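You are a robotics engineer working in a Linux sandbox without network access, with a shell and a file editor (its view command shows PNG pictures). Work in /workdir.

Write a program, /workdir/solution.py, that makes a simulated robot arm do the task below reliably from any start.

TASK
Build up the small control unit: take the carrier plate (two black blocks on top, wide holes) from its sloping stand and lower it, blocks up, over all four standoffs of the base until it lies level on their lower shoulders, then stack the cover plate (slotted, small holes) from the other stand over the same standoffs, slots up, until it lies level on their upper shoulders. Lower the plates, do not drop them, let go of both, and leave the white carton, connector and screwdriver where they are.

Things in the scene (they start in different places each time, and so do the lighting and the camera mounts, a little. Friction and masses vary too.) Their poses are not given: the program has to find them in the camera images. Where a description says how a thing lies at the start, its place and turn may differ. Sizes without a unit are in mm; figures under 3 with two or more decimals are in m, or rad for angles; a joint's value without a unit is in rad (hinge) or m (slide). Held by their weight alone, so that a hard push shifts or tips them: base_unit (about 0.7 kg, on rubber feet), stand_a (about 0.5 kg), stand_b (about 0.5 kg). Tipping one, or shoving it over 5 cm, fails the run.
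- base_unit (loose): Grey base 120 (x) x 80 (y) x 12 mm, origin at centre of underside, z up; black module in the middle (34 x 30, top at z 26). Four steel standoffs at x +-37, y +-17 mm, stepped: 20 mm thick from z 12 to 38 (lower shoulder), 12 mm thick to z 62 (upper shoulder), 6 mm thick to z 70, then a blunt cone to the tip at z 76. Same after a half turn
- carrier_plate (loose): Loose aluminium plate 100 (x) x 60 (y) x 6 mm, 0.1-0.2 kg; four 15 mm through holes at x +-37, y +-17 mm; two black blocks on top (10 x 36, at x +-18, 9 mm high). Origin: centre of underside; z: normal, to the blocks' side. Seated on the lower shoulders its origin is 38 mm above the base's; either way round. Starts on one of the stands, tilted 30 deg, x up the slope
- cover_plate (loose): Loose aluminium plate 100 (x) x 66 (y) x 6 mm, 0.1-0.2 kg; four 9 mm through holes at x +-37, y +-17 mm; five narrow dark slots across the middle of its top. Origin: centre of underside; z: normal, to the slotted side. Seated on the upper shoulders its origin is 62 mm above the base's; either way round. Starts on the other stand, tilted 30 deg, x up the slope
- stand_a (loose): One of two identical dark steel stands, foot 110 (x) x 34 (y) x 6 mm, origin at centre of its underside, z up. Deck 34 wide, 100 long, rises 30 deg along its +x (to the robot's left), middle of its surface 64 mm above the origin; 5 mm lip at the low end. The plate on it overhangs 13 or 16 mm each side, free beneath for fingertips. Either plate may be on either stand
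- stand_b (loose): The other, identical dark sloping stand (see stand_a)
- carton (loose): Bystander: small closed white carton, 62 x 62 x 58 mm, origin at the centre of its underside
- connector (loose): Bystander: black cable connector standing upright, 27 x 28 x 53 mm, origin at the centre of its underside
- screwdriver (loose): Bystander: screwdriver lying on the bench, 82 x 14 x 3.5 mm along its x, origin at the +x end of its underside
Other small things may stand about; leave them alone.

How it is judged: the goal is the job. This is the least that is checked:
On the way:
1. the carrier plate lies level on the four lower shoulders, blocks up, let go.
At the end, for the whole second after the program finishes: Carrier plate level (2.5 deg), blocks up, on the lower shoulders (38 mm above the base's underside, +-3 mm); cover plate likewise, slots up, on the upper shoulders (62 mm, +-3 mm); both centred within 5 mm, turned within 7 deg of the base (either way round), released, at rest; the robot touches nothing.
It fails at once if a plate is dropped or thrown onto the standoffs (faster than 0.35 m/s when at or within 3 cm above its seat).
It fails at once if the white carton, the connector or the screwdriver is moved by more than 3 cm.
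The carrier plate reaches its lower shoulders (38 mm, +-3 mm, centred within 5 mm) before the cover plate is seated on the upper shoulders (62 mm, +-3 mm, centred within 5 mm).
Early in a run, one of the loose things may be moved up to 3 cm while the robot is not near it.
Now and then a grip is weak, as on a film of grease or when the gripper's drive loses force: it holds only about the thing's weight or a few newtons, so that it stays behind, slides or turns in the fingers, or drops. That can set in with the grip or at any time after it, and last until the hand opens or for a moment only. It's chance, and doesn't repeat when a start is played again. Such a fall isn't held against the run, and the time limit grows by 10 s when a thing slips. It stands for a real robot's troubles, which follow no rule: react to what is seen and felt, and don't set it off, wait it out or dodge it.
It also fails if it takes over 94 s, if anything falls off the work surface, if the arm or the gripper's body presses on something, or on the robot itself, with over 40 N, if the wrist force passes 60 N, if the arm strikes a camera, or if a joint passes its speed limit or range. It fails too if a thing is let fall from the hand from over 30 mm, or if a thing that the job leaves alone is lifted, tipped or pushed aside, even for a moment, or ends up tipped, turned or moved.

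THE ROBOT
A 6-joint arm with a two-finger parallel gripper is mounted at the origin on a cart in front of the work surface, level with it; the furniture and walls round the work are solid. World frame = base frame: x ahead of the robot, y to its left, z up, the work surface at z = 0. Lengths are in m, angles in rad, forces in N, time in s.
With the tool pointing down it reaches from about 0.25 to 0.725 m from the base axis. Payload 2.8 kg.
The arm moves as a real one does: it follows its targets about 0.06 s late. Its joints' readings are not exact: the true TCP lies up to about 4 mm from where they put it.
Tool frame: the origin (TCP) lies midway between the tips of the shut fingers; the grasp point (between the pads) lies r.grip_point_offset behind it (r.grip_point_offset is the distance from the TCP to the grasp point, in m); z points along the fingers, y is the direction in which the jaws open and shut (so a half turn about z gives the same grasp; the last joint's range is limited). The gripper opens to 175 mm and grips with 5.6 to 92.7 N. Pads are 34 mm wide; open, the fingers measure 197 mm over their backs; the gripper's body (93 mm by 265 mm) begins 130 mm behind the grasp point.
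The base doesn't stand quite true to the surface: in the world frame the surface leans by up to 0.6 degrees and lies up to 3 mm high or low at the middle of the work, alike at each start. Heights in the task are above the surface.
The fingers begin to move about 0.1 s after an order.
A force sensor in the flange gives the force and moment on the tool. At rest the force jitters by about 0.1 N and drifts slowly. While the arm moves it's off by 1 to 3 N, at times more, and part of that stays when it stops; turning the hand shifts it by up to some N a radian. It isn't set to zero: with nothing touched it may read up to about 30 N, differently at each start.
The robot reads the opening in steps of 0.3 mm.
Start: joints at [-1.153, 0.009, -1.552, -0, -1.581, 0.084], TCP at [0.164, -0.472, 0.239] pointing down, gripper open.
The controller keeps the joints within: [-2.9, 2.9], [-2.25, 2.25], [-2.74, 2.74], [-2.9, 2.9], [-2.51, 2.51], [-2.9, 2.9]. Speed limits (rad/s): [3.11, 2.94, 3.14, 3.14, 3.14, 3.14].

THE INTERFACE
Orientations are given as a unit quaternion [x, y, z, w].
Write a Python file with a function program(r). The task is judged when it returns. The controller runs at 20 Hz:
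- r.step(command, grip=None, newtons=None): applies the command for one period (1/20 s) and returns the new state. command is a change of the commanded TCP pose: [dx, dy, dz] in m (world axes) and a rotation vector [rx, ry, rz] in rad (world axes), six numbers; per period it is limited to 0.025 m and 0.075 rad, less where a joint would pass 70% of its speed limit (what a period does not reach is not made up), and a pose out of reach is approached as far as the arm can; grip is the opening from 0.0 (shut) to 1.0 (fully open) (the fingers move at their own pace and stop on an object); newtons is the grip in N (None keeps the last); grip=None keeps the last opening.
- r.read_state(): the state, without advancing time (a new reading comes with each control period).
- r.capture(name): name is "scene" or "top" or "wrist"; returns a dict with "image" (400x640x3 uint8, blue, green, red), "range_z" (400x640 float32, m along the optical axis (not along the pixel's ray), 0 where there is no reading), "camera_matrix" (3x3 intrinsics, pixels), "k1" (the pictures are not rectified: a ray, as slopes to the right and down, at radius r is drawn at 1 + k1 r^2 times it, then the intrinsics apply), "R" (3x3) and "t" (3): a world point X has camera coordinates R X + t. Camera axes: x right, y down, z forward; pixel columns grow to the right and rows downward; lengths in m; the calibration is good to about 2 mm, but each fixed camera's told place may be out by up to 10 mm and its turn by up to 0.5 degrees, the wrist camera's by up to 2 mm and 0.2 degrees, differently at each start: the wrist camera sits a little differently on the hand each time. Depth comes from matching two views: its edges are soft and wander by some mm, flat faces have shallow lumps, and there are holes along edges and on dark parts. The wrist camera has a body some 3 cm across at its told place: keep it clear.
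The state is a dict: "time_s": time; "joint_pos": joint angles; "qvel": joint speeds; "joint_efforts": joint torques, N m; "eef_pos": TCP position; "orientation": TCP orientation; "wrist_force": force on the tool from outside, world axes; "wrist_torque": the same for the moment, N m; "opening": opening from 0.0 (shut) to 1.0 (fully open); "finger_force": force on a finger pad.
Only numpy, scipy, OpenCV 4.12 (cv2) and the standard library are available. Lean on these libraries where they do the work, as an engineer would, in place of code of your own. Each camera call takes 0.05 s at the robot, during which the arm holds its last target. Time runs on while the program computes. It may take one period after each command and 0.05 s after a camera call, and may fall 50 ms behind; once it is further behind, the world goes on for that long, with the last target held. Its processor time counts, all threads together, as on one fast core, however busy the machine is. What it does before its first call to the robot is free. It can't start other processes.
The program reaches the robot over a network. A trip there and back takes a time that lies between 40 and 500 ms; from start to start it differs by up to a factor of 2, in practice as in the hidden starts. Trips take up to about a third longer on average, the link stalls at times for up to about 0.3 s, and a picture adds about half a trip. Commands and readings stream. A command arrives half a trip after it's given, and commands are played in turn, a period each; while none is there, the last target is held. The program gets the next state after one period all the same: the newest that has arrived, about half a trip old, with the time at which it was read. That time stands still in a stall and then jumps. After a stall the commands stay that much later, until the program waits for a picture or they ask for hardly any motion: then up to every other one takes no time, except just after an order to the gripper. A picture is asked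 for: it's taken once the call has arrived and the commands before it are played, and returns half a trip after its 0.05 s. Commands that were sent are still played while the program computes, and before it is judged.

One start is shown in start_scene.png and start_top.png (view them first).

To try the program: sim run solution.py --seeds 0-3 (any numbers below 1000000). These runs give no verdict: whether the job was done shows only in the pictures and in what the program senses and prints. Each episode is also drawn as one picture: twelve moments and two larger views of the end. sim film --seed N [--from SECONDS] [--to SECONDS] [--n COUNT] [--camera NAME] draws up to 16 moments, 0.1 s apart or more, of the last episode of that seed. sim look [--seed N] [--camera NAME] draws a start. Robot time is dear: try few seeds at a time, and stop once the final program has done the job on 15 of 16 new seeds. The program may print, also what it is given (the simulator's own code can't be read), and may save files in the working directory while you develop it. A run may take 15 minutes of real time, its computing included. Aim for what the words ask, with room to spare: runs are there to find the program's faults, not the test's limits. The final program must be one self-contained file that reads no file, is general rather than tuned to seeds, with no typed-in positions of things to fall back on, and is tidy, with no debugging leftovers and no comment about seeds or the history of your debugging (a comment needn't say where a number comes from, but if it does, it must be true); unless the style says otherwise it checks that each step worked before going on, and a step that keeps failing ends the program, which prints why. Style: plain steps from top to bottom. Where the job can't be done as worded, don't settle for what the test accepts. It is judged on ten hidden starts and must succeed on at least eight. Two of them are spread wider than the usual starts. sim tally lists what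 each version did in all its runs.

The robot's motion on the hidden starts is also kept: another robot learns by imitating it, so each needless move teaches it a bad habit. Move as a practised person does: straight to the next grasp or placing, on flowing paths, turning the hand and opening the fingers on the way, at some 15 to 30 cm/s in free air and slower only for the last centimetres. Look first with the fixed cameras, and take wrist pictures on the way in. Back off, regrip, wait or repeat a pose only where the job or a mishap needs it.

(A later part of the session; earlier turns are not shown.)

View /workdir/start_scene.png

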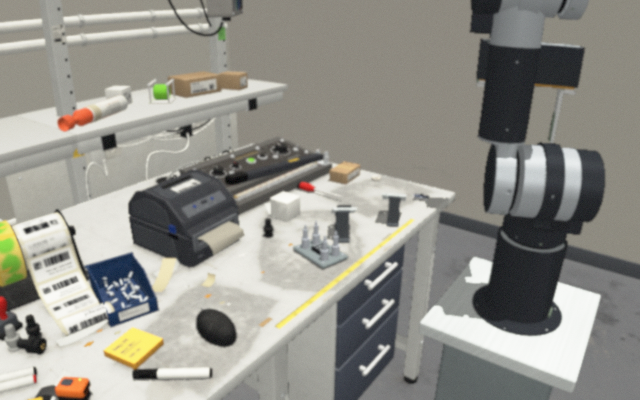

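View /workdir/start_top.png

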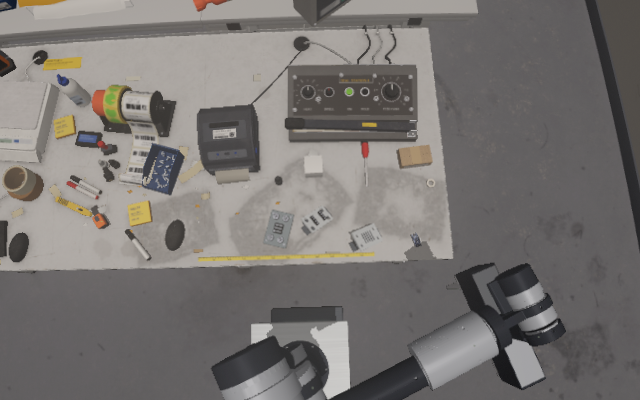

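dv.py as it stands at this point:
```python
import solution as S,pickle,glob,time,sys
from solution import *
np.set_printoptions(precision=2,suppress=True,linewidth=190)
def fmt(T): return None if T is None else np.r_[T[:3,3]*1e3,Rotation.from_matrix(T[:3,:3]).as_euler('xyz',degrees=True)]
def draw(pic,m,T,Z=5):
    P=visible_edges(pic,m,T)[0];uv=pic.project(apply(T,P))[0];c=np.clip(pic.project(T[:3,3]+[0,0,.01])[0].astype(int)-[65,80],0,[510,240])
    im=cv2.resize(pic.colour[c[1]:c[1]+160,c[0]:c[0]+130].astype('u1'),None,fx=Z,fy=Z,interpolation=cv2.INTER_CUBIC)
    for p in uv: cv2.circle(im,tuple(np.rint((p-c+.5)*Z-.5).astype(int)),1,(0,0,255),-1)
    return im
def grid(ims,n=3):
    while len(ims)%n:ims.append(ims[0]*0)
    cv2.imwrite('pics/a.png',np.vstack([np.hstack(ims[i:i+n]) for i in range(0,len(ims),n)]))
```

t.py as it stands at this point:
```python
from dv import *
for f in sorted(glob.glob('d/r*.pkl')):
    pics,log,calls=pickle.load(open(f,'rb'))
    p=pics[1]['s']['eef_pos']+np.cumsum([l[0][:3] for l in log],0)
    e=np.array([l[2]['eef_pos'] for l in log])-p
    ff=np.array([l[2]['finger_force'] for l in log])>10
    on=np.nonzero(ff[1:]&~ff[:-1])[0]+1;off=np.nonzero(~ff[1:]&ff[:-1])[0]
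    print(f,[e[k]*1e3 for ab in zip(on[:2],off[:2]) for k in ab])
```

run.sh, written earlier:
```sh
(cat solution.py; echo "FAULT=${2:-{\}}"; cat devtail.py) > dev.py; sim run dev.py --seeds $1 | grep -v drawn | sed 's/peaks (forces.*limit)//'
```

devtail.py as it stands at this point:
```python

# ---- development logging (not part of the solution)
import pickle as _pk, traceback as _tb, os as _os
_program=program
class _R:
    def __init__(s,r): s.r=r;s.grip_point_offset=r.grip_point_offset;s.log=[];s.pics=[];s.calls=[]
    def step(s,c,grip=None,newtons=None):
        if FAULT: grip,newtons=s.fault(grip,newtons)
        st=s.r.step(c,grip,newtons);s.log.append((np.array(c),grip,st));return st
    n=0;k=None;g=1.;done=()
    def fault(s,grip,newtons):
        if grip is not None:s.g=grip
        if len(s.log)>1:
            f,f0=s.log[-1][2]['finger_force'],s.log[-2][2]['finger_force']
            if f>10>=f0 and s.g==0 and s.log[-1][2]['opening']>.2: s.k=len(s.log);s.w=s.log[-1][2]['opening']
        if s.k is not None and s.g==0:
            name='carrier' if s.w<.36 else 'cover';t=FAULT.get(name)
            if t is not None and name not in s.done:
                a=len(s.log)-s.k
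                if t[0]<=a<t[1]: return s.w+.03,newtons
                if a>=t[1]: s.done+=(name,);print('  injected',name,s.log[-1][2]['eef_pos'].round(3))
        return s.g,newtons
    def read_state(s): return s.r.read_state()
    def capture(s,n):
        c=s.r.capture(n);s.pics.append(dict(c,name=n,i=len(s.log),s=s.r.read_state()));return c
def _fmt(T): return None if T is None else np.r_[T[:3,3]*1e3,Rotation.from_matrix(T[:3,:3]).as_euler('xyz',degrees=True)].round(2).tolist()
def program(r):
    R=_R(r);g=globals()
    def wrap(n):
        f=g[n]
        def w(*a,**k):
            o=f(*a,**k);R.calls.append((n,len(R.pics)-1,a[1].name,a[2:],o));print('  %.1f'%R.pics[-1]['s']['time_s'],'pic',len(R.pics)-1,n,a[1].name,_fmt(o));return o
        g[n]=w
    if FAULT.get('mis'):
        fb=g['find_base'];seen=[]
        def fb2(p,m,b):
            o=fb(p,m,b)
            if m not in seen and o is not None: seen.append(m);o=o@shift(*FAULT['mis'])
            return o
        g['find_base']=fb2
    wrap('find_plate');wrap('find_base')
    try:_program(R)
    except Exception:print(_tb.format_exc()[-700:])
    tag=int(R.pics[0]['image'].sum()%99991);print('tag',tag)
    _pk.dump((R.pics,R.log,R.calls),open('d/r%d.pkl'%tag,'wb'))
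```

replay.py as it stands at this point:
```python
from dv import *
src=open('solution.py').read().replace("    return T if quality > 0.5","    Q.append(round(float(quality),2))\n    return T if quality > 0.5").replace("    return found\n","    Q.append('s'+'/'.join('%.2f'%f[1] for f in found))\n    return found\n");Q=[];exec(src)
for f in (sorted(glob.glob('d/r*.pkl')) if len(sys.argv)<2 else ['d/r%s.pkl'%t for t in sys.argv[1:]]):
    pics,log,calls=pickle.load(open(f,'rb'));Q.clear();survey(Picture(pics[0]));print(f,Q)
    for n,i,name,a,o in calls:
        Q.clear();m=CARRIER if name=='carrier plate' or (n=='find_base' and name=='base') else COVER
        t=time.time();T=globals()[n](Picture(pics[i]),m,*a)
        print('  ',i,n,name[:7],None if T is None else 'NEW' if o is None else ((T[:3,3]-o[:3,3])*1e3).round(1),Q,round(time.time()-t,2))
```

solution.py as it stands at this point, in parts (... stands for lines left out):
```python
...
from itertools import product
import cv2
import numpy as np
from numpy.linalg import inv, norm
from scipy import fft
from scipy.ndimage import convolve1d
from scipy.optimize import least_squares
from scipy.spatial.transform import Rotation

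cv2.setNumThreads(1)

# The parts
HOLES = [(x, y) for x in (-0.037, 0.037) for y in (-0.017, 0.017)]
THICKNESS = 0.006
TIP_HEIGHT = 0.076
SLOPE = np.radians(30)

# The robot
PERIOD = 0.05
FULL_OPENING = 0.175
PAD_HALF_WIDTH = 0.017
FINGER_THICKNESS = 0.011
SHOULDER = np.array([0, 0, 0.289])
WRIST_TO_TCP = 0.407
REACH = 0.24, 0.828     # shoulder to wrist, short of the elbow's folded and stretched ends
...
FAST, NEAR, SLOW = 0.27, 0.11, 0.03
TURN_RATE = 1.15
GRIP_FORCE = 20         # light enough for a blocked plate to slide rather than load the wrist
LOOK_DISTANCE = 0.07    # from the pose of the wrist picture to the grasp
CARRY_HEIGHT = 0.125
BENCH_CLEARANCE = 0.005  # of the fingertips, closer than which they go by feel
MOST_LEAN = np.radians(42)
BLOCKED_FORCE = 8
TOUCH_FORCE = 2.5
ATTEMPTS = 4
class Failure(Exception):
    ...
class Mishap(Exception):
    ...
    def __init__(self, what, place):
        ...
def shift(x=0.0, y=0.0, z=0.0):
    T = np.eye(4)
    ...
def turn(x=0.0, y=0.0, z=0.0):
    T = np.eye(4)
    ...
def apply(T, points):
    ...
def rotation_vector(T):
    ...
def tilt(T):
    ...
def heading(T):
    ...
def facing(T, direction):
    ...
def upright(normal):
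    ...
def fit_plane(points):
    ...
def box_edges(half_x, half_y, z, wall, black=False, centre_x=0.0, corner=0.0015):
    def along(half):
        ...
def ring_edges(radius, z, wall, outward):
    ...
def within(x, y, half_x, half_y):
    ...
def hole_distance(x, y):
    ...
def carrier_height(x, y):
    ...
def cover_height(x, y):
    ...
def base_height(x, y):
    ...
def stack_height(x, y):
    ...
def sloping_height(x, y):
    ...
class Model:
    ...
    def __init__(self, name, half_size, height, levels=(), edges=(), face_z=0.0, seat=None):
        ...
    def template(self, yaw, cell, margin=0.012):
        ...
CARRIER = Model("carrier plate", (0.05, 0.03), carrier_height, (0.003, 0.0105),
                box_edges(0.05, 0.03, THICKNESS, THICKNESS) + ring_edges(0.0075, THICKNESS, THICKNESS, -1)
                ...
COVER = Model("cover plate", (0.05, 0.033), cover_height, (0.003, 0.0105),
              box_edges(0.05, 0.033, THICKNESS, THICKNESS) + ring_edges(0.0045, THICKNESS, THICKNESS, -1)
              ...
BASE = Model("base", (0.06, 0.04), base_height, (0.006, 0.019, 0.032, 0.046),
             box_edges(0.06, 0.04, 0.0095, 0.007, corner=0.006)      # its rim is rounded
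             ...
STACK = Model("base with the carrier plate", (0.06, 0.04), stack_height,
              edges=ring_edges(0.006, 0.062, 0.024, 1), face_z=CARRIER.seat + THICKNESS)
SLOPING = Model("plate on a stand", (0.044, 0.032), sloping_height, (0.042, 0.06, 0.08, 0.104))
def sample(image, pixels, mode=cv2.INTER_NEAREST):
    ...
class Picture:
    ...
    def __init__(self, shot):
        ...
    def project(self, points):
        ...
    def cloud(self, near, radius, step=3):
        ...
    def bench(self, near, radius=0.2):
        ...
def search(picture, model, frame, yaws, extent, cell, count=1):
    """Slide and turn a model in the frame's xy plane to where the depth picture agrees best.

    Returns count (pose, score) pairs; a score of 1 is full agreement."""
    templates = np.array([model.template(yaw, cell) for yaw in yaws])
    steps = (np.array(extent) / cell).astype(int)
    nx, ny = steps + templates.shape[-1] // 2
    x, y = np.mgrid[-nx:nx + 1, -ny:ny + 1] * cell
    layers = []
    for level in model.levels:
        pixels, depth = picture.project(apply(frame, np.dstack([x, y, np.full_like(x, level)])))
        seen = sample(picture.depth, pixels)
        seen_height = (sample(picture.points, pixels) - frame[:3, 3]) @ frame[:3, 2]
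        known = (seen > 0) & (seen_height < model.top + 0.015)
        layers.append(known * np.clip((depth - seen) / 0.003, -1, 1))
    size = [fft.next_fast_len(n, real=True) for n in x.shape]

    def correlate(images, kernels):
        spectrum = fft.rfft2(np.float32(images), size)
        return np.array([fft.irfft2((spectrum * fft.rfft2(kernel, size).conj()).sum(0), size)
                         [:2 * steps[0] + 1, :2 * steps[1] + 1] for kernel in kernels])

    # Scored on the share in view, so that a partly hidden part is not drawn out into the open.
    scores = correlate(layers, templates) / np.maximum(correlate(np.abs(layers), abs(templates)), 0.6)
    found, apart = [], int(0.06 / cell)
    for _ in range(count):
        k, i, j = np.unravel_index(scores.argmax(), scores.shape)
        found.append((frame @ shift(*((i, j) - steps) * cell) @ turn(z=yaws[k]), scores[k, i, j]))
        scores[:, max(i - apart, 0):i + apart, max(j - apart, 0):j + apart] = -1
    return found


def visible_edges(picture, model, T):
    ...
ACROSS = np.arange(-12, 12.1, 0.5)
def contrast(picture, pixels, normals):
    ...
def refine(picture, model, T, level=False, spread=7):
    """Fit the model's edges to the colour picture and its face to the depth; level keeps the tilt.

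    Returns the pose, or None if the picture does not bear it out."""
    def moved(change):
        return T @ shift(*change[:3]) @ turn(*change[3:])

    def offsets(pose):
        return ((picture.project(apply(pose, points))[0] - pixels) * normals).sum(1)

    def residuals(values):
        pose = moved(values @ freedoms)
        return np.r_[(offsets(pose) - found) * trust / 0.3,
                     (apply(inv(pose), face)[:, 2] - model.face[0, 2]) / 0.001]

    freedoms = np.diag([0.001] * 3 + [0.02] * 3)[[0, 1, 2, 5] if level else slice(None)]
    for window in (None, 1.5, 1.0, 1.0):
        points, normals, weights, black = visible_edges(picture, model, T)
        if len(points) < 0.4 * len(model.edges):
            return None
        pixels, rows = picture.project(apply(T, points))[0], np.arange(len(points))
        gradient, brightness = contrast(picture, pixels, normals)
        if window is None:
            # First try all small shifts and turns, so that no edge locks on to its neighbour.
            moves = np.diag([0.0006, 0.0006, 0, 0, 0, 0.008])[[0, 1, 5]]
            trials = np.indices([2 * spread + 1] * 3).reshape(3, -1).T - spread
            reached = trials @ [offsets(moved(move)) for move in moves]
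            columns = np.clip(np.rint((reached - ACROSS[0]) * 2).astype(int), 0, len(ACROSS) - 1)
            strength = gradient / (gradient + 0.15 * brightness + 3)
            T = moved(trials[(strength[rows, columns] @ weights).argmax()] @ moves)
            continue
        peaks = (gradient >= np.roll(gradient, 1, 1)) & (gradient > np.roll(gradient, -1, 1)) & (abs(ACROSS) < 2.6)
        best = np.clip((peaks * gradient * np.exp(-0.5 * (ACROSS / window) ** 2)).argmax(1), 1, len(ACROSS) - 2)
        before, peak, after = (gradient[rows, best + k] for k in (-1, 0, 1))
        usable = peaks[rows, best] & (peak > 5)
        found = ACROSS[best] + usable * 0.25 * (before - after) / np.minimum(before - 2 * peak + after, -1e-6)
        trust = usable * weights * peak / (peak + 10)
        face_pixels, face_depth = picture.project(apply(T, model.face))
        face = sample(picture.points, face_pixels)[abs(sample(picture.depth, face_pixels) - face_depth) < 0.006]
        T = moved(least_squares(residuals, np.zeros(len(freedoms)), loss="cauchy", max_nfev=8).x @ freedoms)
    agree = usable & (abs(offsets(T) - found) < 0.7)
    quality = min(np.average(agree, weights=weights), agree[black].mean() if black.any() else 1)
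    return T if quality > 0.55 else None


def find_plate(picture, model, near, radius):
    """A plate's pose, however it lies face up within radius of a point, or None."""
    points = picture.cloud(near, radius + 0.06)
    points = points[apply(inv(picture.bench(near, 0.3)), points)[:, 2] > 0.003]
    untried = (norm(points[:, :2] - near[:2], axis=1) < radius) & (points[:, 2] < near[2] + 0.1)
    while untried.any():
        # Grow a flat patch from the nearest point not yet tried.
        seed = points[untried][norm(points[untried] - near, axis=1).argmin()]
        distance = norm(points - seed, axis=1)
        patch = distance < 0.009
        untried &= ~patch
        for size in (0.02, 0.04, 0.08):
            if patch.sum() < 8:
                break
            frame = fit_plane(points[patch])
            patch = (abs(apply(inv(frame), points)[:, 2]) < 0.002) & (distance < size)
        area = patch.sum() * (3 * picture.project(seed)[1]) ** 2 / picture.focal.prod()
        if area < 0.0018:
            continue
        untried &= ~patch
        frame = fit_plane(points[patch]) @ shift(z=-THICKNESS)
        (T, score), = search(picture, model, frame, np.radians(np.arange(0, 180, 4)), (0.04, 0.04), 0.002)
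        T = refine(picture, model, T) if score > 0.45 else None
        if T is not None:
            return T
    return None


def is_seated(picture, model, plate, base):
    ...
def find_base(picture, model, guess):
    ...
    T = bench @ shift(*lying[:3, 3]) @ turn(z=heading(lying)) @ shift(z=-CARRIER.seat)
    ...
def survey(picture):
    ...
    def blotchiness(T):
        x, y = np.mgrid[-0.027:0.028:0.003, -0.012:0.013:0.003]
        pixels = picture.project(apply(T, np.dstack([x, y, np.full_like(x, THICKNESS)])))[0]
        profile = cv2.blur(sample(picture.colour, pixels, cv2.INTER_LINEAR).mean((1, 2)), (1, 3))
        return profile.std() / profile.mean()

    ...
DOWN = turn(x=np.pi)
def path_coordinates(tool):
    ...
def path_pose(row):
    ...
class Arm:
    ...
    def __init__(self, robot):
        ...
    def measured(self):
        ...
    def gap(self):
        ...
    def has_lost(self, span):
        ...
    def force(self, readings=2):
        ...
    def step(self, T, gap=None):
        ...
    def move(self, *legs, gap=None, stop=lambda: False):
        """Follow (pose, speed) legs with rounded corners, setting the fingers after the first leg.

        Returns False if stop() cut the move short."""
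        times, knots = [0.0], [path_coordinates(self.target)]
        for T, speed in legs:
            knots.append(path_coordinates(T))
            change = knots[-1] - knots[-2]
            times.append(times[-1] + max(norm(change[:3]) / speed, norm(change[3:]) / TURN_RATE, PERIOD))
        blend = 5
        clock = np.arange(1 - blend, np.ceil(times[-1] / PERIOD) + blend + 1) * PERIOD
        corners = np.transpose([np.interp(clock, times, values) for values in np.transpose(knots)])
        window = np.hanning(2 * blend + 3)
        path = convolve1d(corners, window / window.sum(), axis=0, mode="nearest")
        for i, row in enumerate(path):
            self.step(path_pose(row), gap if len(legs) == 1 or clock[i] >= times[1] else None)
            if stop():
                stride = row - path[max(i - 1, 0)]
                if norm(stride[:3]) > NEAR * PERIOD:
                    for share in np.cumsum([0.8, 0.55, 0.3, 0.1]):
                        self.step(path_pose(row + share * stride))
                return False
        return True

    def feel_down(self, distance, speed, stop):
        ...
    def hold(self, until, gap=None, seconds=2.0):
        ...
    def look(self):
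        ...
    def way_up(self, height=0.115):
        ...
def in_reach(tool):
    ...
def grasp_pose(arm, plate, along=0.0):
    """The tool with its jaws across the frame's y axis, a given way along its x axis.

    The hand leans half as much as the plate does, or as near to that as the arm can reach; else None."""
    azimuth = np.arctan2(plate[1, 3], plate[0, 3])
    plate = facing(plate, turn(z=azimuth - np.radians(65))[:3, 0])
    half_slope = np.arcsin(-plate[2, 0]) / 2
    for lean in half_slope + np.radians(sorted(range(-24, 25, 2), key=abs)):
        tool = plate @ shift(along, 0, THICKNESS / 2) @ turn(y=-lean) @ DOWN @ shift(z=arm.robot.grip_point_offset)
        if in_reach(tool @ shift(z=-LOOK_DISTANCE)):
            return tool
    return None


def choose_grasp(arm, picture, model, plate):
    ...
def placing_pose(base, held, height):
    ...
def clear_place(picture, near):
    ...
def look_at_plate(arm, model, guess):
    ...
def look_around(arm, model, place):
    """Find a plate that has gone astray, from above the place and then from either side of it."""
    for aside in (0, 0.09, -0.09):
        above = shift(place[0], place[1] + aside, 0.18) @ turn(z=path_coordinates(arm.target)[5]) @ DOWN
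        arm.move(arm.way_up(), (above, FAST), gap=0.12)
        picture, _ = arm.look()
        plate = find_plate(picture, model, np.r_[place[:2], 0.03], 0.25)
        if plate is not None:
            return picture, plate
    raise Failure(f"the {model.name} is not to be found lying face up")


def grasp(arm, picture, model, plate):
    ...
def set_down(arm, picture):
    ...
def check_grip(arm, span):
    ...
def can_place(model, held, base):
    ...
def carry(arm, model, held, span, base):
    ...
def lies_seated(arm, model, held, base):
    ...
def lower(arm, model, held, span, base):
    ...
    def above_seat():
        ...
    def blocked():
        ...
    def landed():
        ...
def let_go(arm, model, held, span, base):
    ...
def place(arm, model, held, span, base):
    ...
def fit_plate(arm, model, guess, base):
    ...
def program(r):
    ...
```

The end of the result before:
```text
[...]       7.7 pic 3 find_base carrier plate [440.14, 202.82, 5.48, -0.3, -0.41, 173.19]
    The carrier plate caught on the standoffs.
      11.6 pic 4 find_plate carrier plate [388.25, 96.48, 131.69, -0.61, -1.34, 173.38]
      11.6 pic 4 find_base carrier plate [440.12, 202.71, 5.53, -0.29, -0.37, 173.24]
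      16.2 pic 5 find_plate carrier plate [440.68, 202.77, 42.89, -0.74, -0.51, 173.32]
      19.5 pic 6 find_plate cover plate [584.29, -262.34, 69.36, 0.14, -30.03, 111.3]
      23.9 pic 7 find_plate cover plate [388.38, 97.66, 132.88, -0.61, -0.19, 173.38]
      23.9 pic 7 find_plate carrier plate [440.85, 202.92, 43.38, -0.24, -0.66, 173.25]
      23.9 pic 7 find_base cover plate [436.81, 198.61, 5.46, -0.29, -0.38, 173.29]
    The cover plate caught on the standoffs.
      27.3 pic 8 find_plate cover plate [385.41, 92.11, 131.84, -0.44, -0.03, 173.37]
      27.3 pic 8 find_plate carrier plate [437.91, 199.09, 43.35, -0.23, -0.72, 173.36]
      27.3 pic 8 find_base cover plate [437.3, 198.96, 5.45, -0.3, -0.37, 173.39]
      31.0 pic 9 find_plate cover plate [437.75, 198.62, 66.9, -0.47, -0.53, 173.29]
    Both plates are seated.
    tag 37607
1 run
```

```bash
cd /workdir; sim film --seed 12 --from 27.5 --to 33.8 --n 8 --camera scene; ls -t pics | head -3; ls -t d | head -4; python3 - <<'E'
from dv import *
import os
for f in sorted(glob.glob('d/r*.pkl'),key=os.path.getmtime)[-3:]:
    pics,log,calls=pickle.load(open(f,'rb'));print(f,len(pics),fmt(calls[-1][-1]))
    if len(pics)==10: cv2.imwrite('pics/a.png',cv2.resize(pics[9]['image'],None,fx=2,fy=2))
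E
```

```text
picture: /workdir/pics/part_0_12.png
part_0_12.png
film_26_6.png
film_25_12.png
r37607.pkl
r83912.pkl
r4178.pkl
r91834.pkl
d/r4178.pkl 12 [593.07 101.16  65.61   0.25   0.04  13.68]
d/r83912.pkl 13 [538.4  230.8   64.99   0.08  -0.08 155.12]
d/r37607.pkl 10 [437.75 198.62  66.9   -0.47  -0.53 173.29]
```

View /workdir/pics/part_0_12.png

View /workdir/pics/film_25_12.png

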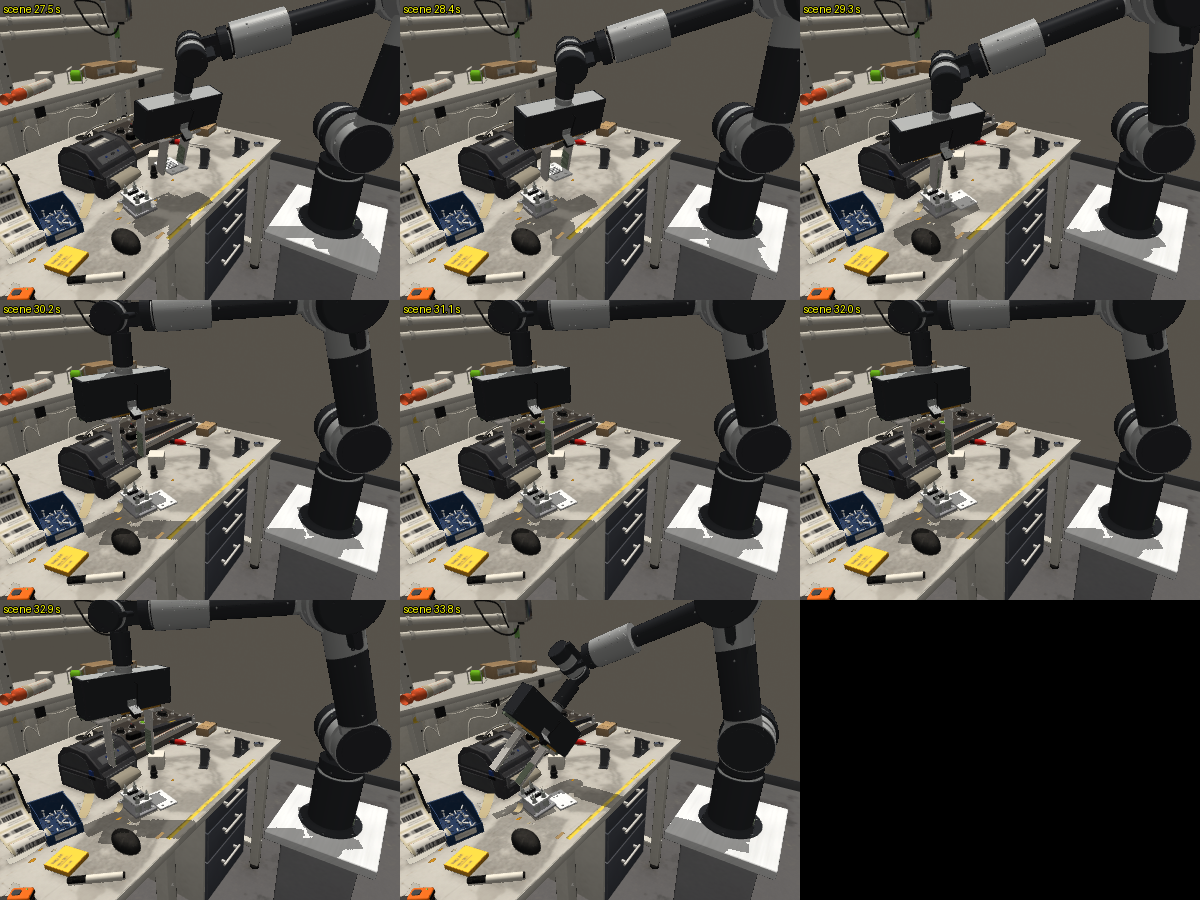

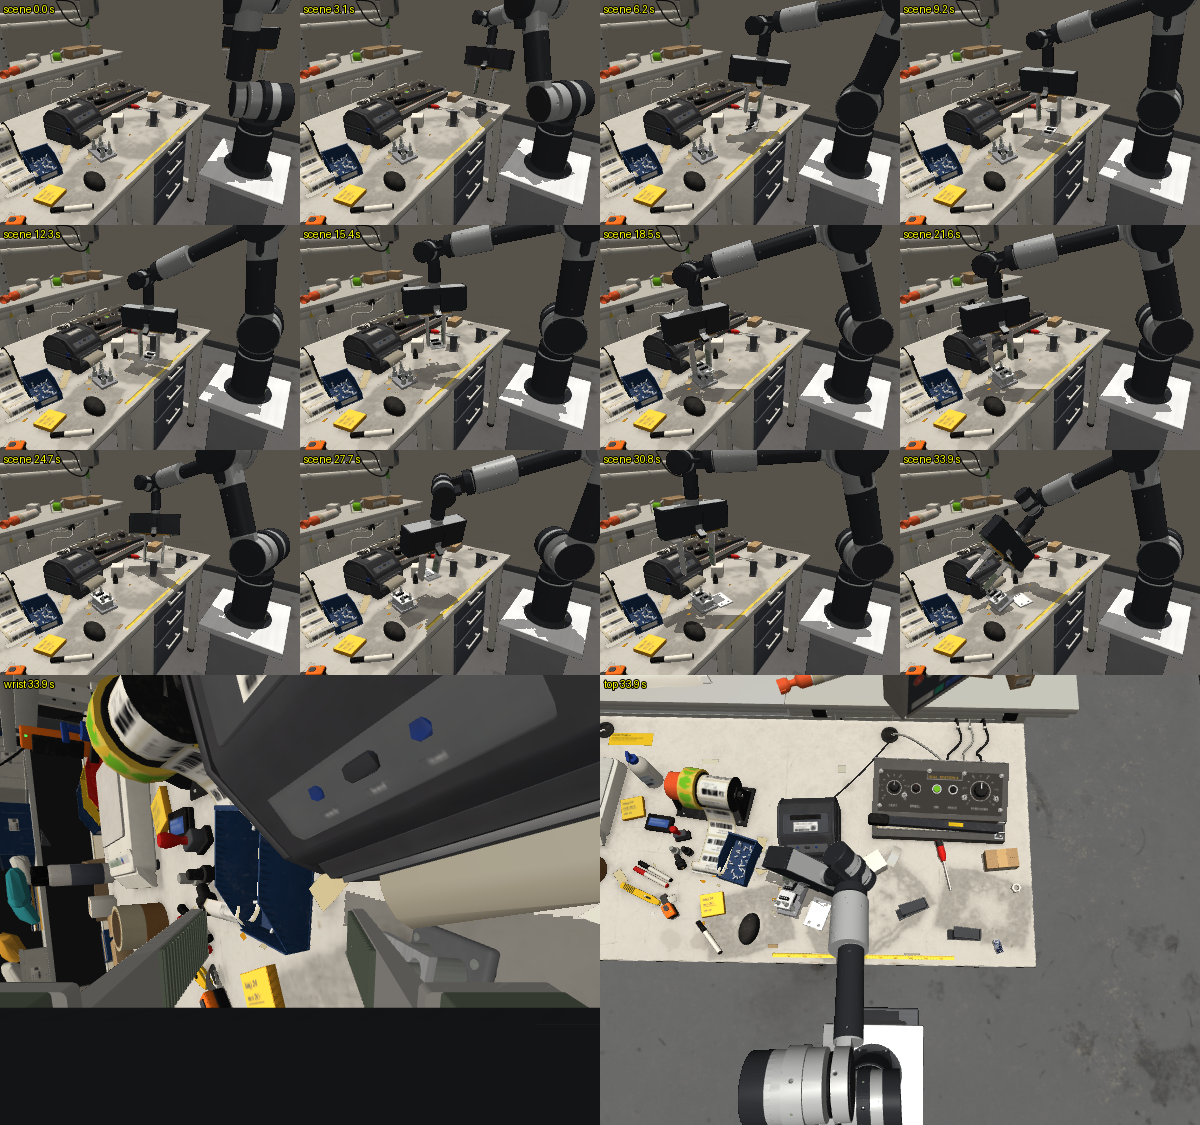

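```bash
cd /workdir; python3 - <<'E'
s=open('solution.py').read()
def rep(a,b):
    global s
    assert s.count(a)==1,a
    s=s.replace(a,b)
rep("def find_plate(picture, model, near, radius):","def find_plate(picture, model, near, radius, least_score=0.45):")
rep('''        frame = fit_plane(points[patch]) @ shift(z=-THICKNESS)
''','''        frame = fit_plane(points[patch]) @ shift(z=-THICKNESS)
        if tilt(frame) > STEEPEST_PLATE:
            continue
''')
rep("if score > 0.45 else","if score > least_score else")
rep("np.r_[place[:2], 0.03], 0.25)","np.r_[place[:2], 0.03], 0.2, least_score=0.6)")
rep("SLOPE = np.radians(30)\n","SLOPE = np.radians(30)\nSTEEPEST_PLATE = np.radians(55)\n")
rep("gap if len(legs) == 1 or clock[i]","gap if clock[i]")
rep('''    plate = facing(plate, turn(z=azimuth - np.radians(65))[:3, 0])
''','''    plate = facing(plate, turn(z=azimuth - np.radians(40))[:3, 0] - (0, 0, 0.8))    # camera downhill, wrist in range
''')
open('solution.py','w').write(s)
d=open('devtail.py').read()
d=d.replace("    wrap('find_plate')","""    if FAULT.get('bad'):
        cp=g['can_place'];seen2=[]
        def cp2(m,h,b):
            if m not in seen2: seen2.append(m);return False
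            return cp(m,h,b)
        g['can_place']=cp2
    if FAULT.get('force'): g['GRIP_FORCE']=FAULT['force']
    wrap('find_plate')""").replace("except Exception:print(_tb.format_exc()[-700:])","except BaseException:print(_tb.format_exc()[-700:])")
open('devtail.py','w').write(d)
E
cat > t.py <<'E'
from dv import *
src=open('solution.py').read().replace("    return T if quality > 0.55","    Q.append(round(float(quality),2))\n    return None if 1").replace("    return found\n","    Q.append('s%.2f'%found[-1][1])\n    return found\n").replace("return profile.std() / profile.mean()","Q.append(round(float(profile.std() / profile.mean()),2));return profile.std() / profile.mean()");Q=[];exec(src)
for f in sorted(glob.glob('d/r*.pkl')):
    pics,log,calls=pickle.load(open(f,'rb'));Q.clear();p=Picture(pics[0]);B,A,C=survey(p)
    b2=search(p,BASE,p.bench(np.array([.52,0,0]),.5),np.radians(np.arange(0,180,10)),(.23,.56),.004,2)
    s3=search(p,SLOPING,p.bench(np.array([.52,0,0]),.5),np.radians(np.arange(0,181,10)),(.23,.56),.004,3)
    ff=np.array([l[2]['finger_force'] for l in log]);print(f,Q,'weak' ,((ff>1)&(ff<15)).sum())
for tag,i in((83912,3),(83912,9),(4178,8),(91834,8),(21860,6),(88311,6)):
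    pics,log,calls=pickle.load(open('d/r%d.pkl'%tag,'rb'));p=Picture(pics[i])
    for m in(CARRIER,COVER):
        Q.clear();t=time.time();find_plate(p,m,np.r_[pics[i]['s']['eef_pos'][:2],.03],.3,.5);print(tag,i,m.name,[q for q in Q if not isinstance(q,str) or q>'s0.45'],round(time.time()-t,1))
for x,y in((.565,-.424),(.6,-.45),(.66,-.3),(.62,-.48)):
  class a:
    class robot: grip_point_offset=.0115
  for yaw in(70,110,150):
    P=shift(x,y,.067)@turn(z=np.radians(yaw))@turn(y=-SLOPE);g=grasp_pose(a,P)
    print(x,y,yaw,None if g is None else (round(np.degrees(tilt(inv(g)@P@DOWN))),[can_place(CARRIER,inv(g)@P,shift(r,.1)) for r in(.42,.45,.5,.65)]))
E
python3 t.py
```

```bash
cd /workdir; bash run.sh 13 "{'bad':1}"; bash run.sh 14-15 "{'carrier':(64,70),'cover':(58,64)}"
```

```text
d/r12152.pkl ['s0.76', 's0.80', 0.07, 0.44, 's0.56', 's0.67'] weak 2
d/r1822.pkl ['s0.76', 's0.80', 0.08, 0.36, 's0.59', 's0.65'] weak 0
d/r18925.pkl ['s0.73', 's0.76', 0.08, 0.35, 's0.60', 's0.65'] weak 0
d/r21860.pkl ['s0.69', 's0.82', 0.08, 0.38, 's0.62', 's0.66'] weak 0
d/r22286.pkl ['s0.71', 's0.76', 0.08, 0.33, 's0.57', 's0.66'] weak 0
d/r26346.pkl ['s0.76', 's0.78', 0.08, 0.38, 's0.62', 's0.67'] weak 0
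d/r37607.pkl ['s0.73', 's0.77', 0.07, 0.24, 's0.63', 's0.66'] weak 0
d/r4178.pkl ['s0.68', 's0.81', 0.1, 0.31, 's0.60', 's0.66'] weak 12
d/r53084.pkl ['s0.73', 's0.77', 0.08, 0.37, 's0.62', 's0.67'] weak 1
d/r83912.pkl ['s0.70', 's0.77', 0.09, 0.23, 's0.64', 's0.67'] weak 17
d/r88311.pkl ['s0.81', 's0.78', 0.09, 0.45, 's0.60', 's0.67'] weak 0
d/r91834.pkl ['s0.71', 's0.77', 0.06, 0.3, 's0.60', 's0.67'] weak 11
83912 3 carrier plate ['s0.97', 0.94, 's0.95', 0.95, 's0.88', 0.94, 's0.88', 0.95, 's0.59', 0.24, 's0.93', 0.94, 's0.58', 0.24, 's0.58', 0.25, 's0.48', 's0.47', 's0.54', 0.29, 's0.56', 0.35, 's0.48', 's0.48'] 3.9
83912 3 cover plate ['s0.87', 0.32, 's0.88', 0.31, 's0.82', 0.32, 's0.82', 0.32, 's0.65', 0.38, 's0.61', 0.37, 's0.86', 0.33, 's0.65', 0.36, 's0.65', 0.36, 's0.59', 0.15, 's0.55', 0.17, 's0.55', 0.18, 's0.62', 0.17, 's0.69', 0.2, 's0.55', 0.17, 's0.54', 0.18, 's0.56', 0.17, 's0.55', 0.12, 's0.64', 0.21, 's0.62', 0.2, 's0.51', 0.11, 's0.71', 0.41, 's0.47', 's0.55', 0.16, 's0.65', 0.37, 's0.70', 0.38, 's0.68', 0.37, 's0.70', 0.35, 's0.68', 0.39] 5.6
83912 9 carrier plate ['s0.84', 0.9, 's0.75', 0.89, 's0.84', 0.89, 's0.87', 0.89, 's0.86', 0.89, 's0.86', 0.9, 's0.47', 's0.50', 's0.46', 's0.47'] 3.4
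83912 9 cover plate ['s0.97', 0.97, 's0.97', 0.98, 's0.98', 0.98, 's0.98', 0.97, 's0.98', 0.97, 's0.98', 0.98, 's0.97', 0.97, 's0.82', 0.7, 's0.75', 0.54, 's0.89', 0.98, 's0.84', 0.29, 's0.76', 0.29, 's0.83', 0.3, 's0.84', 0.27, 's0.84', 0.28, 's0.84', 0.27, 's0.53', 0.23, 's0.69', 0.2, 's0.56', 0.16, 's0.66', 0.19, 's0.56', 0.42, 's0.68', 0.14, 's0.57', 0.17, 's0.56', 0.17, 's0.68', 0.41, 's0.64', 0.42] 5.1
4178 8 carrier plate ['s0.55', 0.4, 's0.50', 0.26, 's0.63', 0.92, 's0.81', 0.92, 's0.54', 0.28, 's0.56', 0.91, 's0.55', 0.28, 's0.50', 0.33, 's0.68', 0.92, 's0.82', 0.92, 's0.51', 0.26] 6.0
4178 8 cover plate ['s0.97', 0.94, 's0.98', 0.94, 's0.97', 0.94, 's0.97', 0.94, 's0.97', 0.94, 's0.97', 0.93, 's0.72', 0.04, 's0.98', 0.94, 's0.72', 0.04, 's0.51', 0.16, 's0.58', 0.15, 's0.69', 0.27, 's0.62', 0.16, 's0.59', 0.21, 's0.74', 0.31, 's0.59', 0.36, 's0.81', 0.23, 's0.79', 0.23, 's0.70', 's0.64', 0.19, 's0.79', 0.22, 's0.67', 0.24, 's0.70', 's0.80', 0.22, 's0.73', 0.32, 's0.72', 0.24, 's0.64', 0.17, 's0.82', 0.24, 's0.64', 0.24, 's0.80', 0.22, 's0.63', 0.2, 's0.74', 0.32, 's0.80', 0.27] 9.1
91834 8 carrier plate ['s0.54', 0.41, 's0.85', 0.9, 's0.55', 0.2, 's0.86', 0.89, 's0.86', 0.9, 's0.87', 0.9, 's0.87', 0.89] 2.8
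91834 8 cover plate ['s0.97', 0.98, 's0.97', 0.98, 's0.98', 0.98, 's0.97', 0.98, 's0.97', 0.98, 's0.97', 0.98, 's0.98', 0.98, 's0.71', 0.36, 's0.98', 0.98, 's0.82', 0.29, 's0.68', 0.26, 's0.84', 0.26, 's0.84', 0.26, 's0.84', 0.24, 's0.64', 0.18, 's0.64', 0.23, 's0.85', 0.26, 's0.64', 0.14, 's0.64', 0.19, 's0.65', 0.18, 's0.64', 0.18, 's0.64', 0.2, 's0.64', 0.13] 4.7
21860 6 carrier plate ['s0.61', 0.86, 's0.64', 0.86, 's0.64', 0.87, 's0.67', 0.87, 's0.64', 0.86, 's0.51', 's0.46', 's0.48', 's0.63', 0.87, 's0.64', 0.61, 's0.48', 's0.46', 's0.46', 's0.60', 0.25, 's0.50', 0.31] 6.2
21860 6 cover plate ['s0.72', 0.33, 's0.74', 0.33, 's0.75', 0.34, 's0.76', 0.33, 's0.56', 0.28, 's0.91', 0.89, 's0.75', 0.33, 's0.64', 0.11, 's0.54', 0.26, 's0.49', 's0.52', 0.18, 's0.63', 0.22, 's0.75', 0.33, 's0.76', 0.31, 's0.86', 0.29, 's0.91', 0.3, 's0.57', 0.23, 's0.72', 0.01, 's0.73', 0.01, 's0.72', 0.02, 's0.68', 0.11, 's0.51', 0.29, 's0.64', 0.1, 's0.73', 0.3, 's0.51', 0.22, 's0.70', 0.02, 's0.66', 0.19, 's0.71', 0.28, 's0.53', 0.23, 's0.71', 0.29, 's0.61', 0.25, 's0.66', 0.21, 's0.57', 0.38, 's0.48', 's0.56', 0.35, 's0.48', 's0.60', 0.36, 's0.56', 0.35] 9.9
88311 6 carrier plate ['s0.84', 0.92, 's0.85', 0.91, 's0.86', 0.91, 's0.84', 0.91, 's0.84', 0.91, 's0.85', 0.92] 2.0
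88311 6 cover plate ['s0.85', 0.19, 's0.91', 0.89, 's0.90', 0.89, 's0.90', 0.89, 's0.90', 0.89, 's0.85', 0.2, 's0.85', 0.2, 's0.84', 0.2, 's0.84', 0.21, 's0.85', 0.2, 's0.67', 0.15, 's0.65', 0.13] 3.0
0.565 -0.424 70 (15, [True, True, True, True])
0.565 -0.424 110 (19, [True, True, True, True])
0.565 -0.424 150 (21, [True, True, True, True])
0.6 -0.45 70 (15, [True, True, True, True])
0.6 -0.45 110 (25, [True, True, True, True])
0.6 -0.45 150 (27, [True, True, True, True])
0.66 -0.3 70 (15, [True, True, True, True])
0.66 -0.3 110 (19, [True, True, True, True])
0.66 -0.3 150 (23, [True, True, True, True])
0.62 -0.48 70 (29, [True, True, True, True])
0.62 -0.48 110 (31, [True, True, True, True])
0.62 -0.48 150 (31, [True, True, True, True])
```

```text
seed 13: ran (55.9 s, 2.35 s of it while the program computed)
  : {'wrist_N': 9.49, 'joint_speed': 0.42}
  printed:
      3.4 pic 2 find_plate carrier plate [637.93, -275.51, 69.59, -0.03, -30.23, 96.58]
      7.8 pic 3 find_plate carrier plate [498.79, 81.6, 132.38, 0.38, -0.17, 170.03]
    The carrier plate sits badly in the fingers.
      14.4 pic 4 find_plate carrier plate [593.98, -92.28, 6.26, 0.58, 0.07, 170.05]
      15.8 pic 5 find_plate carrier plate [593.78, -92.36, 5.47, 0.26, 0.33, 169.93]
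      23.5 pic 6 find_plate carrier plate [499.75, 79.11, 131.6, 0.01, -0.01, 170.1]
      23.5 pic 6 find_base carrier plate [560.05, 159.84, 6.37, -0.02, -0.15, 167.19]
      28.5 pic 7 find_plate carrier plate [559.67, 158.9, 43.21, 0.41, 0.21, 167.22]
      30.7 pic 8 find_plate cover plate [471.81, -37.44, 69.6, 0.2, -30.3, 137.86]
      34.3 pic 9 find_plate cover plate [495.3, 58.82, 132.58, 0.02, 0.02, 167.4]
    The cover plate sits badly in the fingers.
      40.7 pic 10 find_plate cover plate [598.31, -83.17, 6.31, 0.28, 0.01, 167.53]
      42.2 pic 11 find_plate cover plate [597.89, -83.32, 5.51, 0.17, 0.06, 167.2]
      49.6 pic 12 find_plate cover plate [496.76, 57.36, 131.64, 0.1, 0.44, 167.18]
      49.6 pic 12 find_plate carrier plate [559.81, 158.03, 44.05, 0.32, 0.29, 166.87]
      49.6 pic 12 find_base cover plate [560.07, 159.57, 6.1, -0.01, -0.15, 167.18]
      53.5 pic 13 find_plate cover plate [559.91, 158.99, 67.26, 0.32, 0.22, 167.33]
    Both plates are seated.
    tag 14243
1 run
seed 14: stopped at 30.87 s: the force at the wrist passed 60 N (30.87 s, 1.95 s of it while the program computed)
  : {'wrist_N': 61.56, 'joint_speed': 0.42}
  printed:
      3.7 pic 2 find_plate carrier plate [583.09, -56.97, 67.39, 0.39, -30.2, 108.58]
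      8.0 pic 3 find_plate carrier plate [544.58, -27.15, 130.65, 0.31, 0.74, 20.05]
      8.0 pic 3 find_base carrier plate [567.62, 86.21, 3.76, 0.24, 0.19, 18.17]
      injected carrier [0.572 0.088 0.087]
    The carrier plate caught on the standoffs.
      11.1 pic 4 find_plate carrier plate [566.88, -33.31, 117.95, 0.11, 0.67, 17.98]
      11.1 pic 4 find_base carrier plate [567.64, 86.28, 3.74, 0.24, 0.19, 18.11]
      15.6 pic 5 find_plate carrier plate [568.13, 86.32, 41.05, 0.51, -0.03, 18.1]
      18.9 pic 6 find_plate cover plate [406.54, -411.72, 69.21, 0.17, -29.92, 97.17]
      23.7 pic 7 find_plate cover plate [565.23, -32.14, 130.97, 0.28, -0.0, 17.99]
      23.7 pic 7 find_plate carrier plate [568.6, 86.54, 41.77, -0.0, -0.19, 18.0]
      23.7 pic 7 find_base cover plate [567.43, 86.27, 3.74, 0.27, 0.18, 18.34]
      injected cover [0.583 0.027 0.111]
    The cover plate slipped from the fingers.
      26.4 pic 8 find_plate cover plate [556.39, 11.24, 12.36, 6.2, 0.39, 13.49]
      28.2 pic 9 find_plate cover plate [556.81, 10.8, 12.7, 6.08, 0.36, 13.38]
    The cover plate could not be reached by the fingers.
      29.8 pic 10 find_plate cover plate [556.73, 11.33, 12.73, 5.97, 0.4, 13.49]
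    ^^^^^^^^^^^^^^^^^^^^^^^^^^^^^^^^^^^^^^^^^^^
      File "/workdir/dev.py", line 482, in move
        self.step(path_pose(row), gap if clock[i] >= times[1] else None)
        ~~~~~~~~~^^^^^^^^^^^^^^^^^^^^^^^^^^^^^^^^^^^^^^^^^^^^^^^^^^^^^^^
      File "/workdir/dev.py", line 463, in step
        self.state = self.robot.step(change, None if gap is None else gap / FULL_OPENING, GRIP_FORCE)
                     ~~~~~~~~~~~~~~~^^^^^^^^^^^^^^^^^^^^^^^^^^^^^^^^^^^^^^^^^^^^^^^^^^^^^^^^^^^^^^^^^
      File "/workdir/dev.py", line 767, in step
        st=s.r.step(c,grip,newtons);s.log.append((np.array(c),grip,st));return st
    Over: ended
    
    tag 94315
seed 15: stopped at 9.72 s: the force at the wrist passed 60 N (9.72 s, 0.35 s of it while the program computed)
  : {'wrist_N': 60.15, 'joint_speed': 0.35}
  printed:
      3.1 pic 2 find_plate carrier plate [495.32, -151.49, 68.18, -0.16, -30.44, 118.88]
      6.9 pic 3 find_plate carrier plate [436.41, 69.08, 132.22, 0.19, -0.85, 160.33]
      6.9 pic 3 find_base carrier plate [532.19, 170.47, 3.93, -0.22, -0.51, 156.11]
      injected carrier [0.548 0.161 0.067]
    hold(lambda: arm.gap() < THICKNESS / 2, seconds=1.0):
           ~~~~~~~~^^^^^^^^^^^^^^^^^^^^^^^^^^^^^^^^^^^^^^^^^^^^^^^^
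      File "/workdir/dev.py", line 502, in hold
        self.step(self.target, gap)
        ~~~~~~~~~^^^^^^^^^^^^^^^^^^
      File "/workdir/dev.py", line 463, in step
        self.state = self.robot.step(change, None if gap is None else gap / FULL_OPENING, GRIP_FORCE)
                     ~~~~~~~~~~~~~~~^^^^^^^^^^^^^^^^^^^^^^^^^^^^^^^^^^^^^^^^^^^^^^^^^^^^^^^^^^^^^^^^^
      File "/workdir/dev.py", line 767, in step
        st=s.r.step(c,grip,newtons);s.log.append((np.array(c),grip,st));return st
    Over: ended
    
    tag 39854
2 run
```

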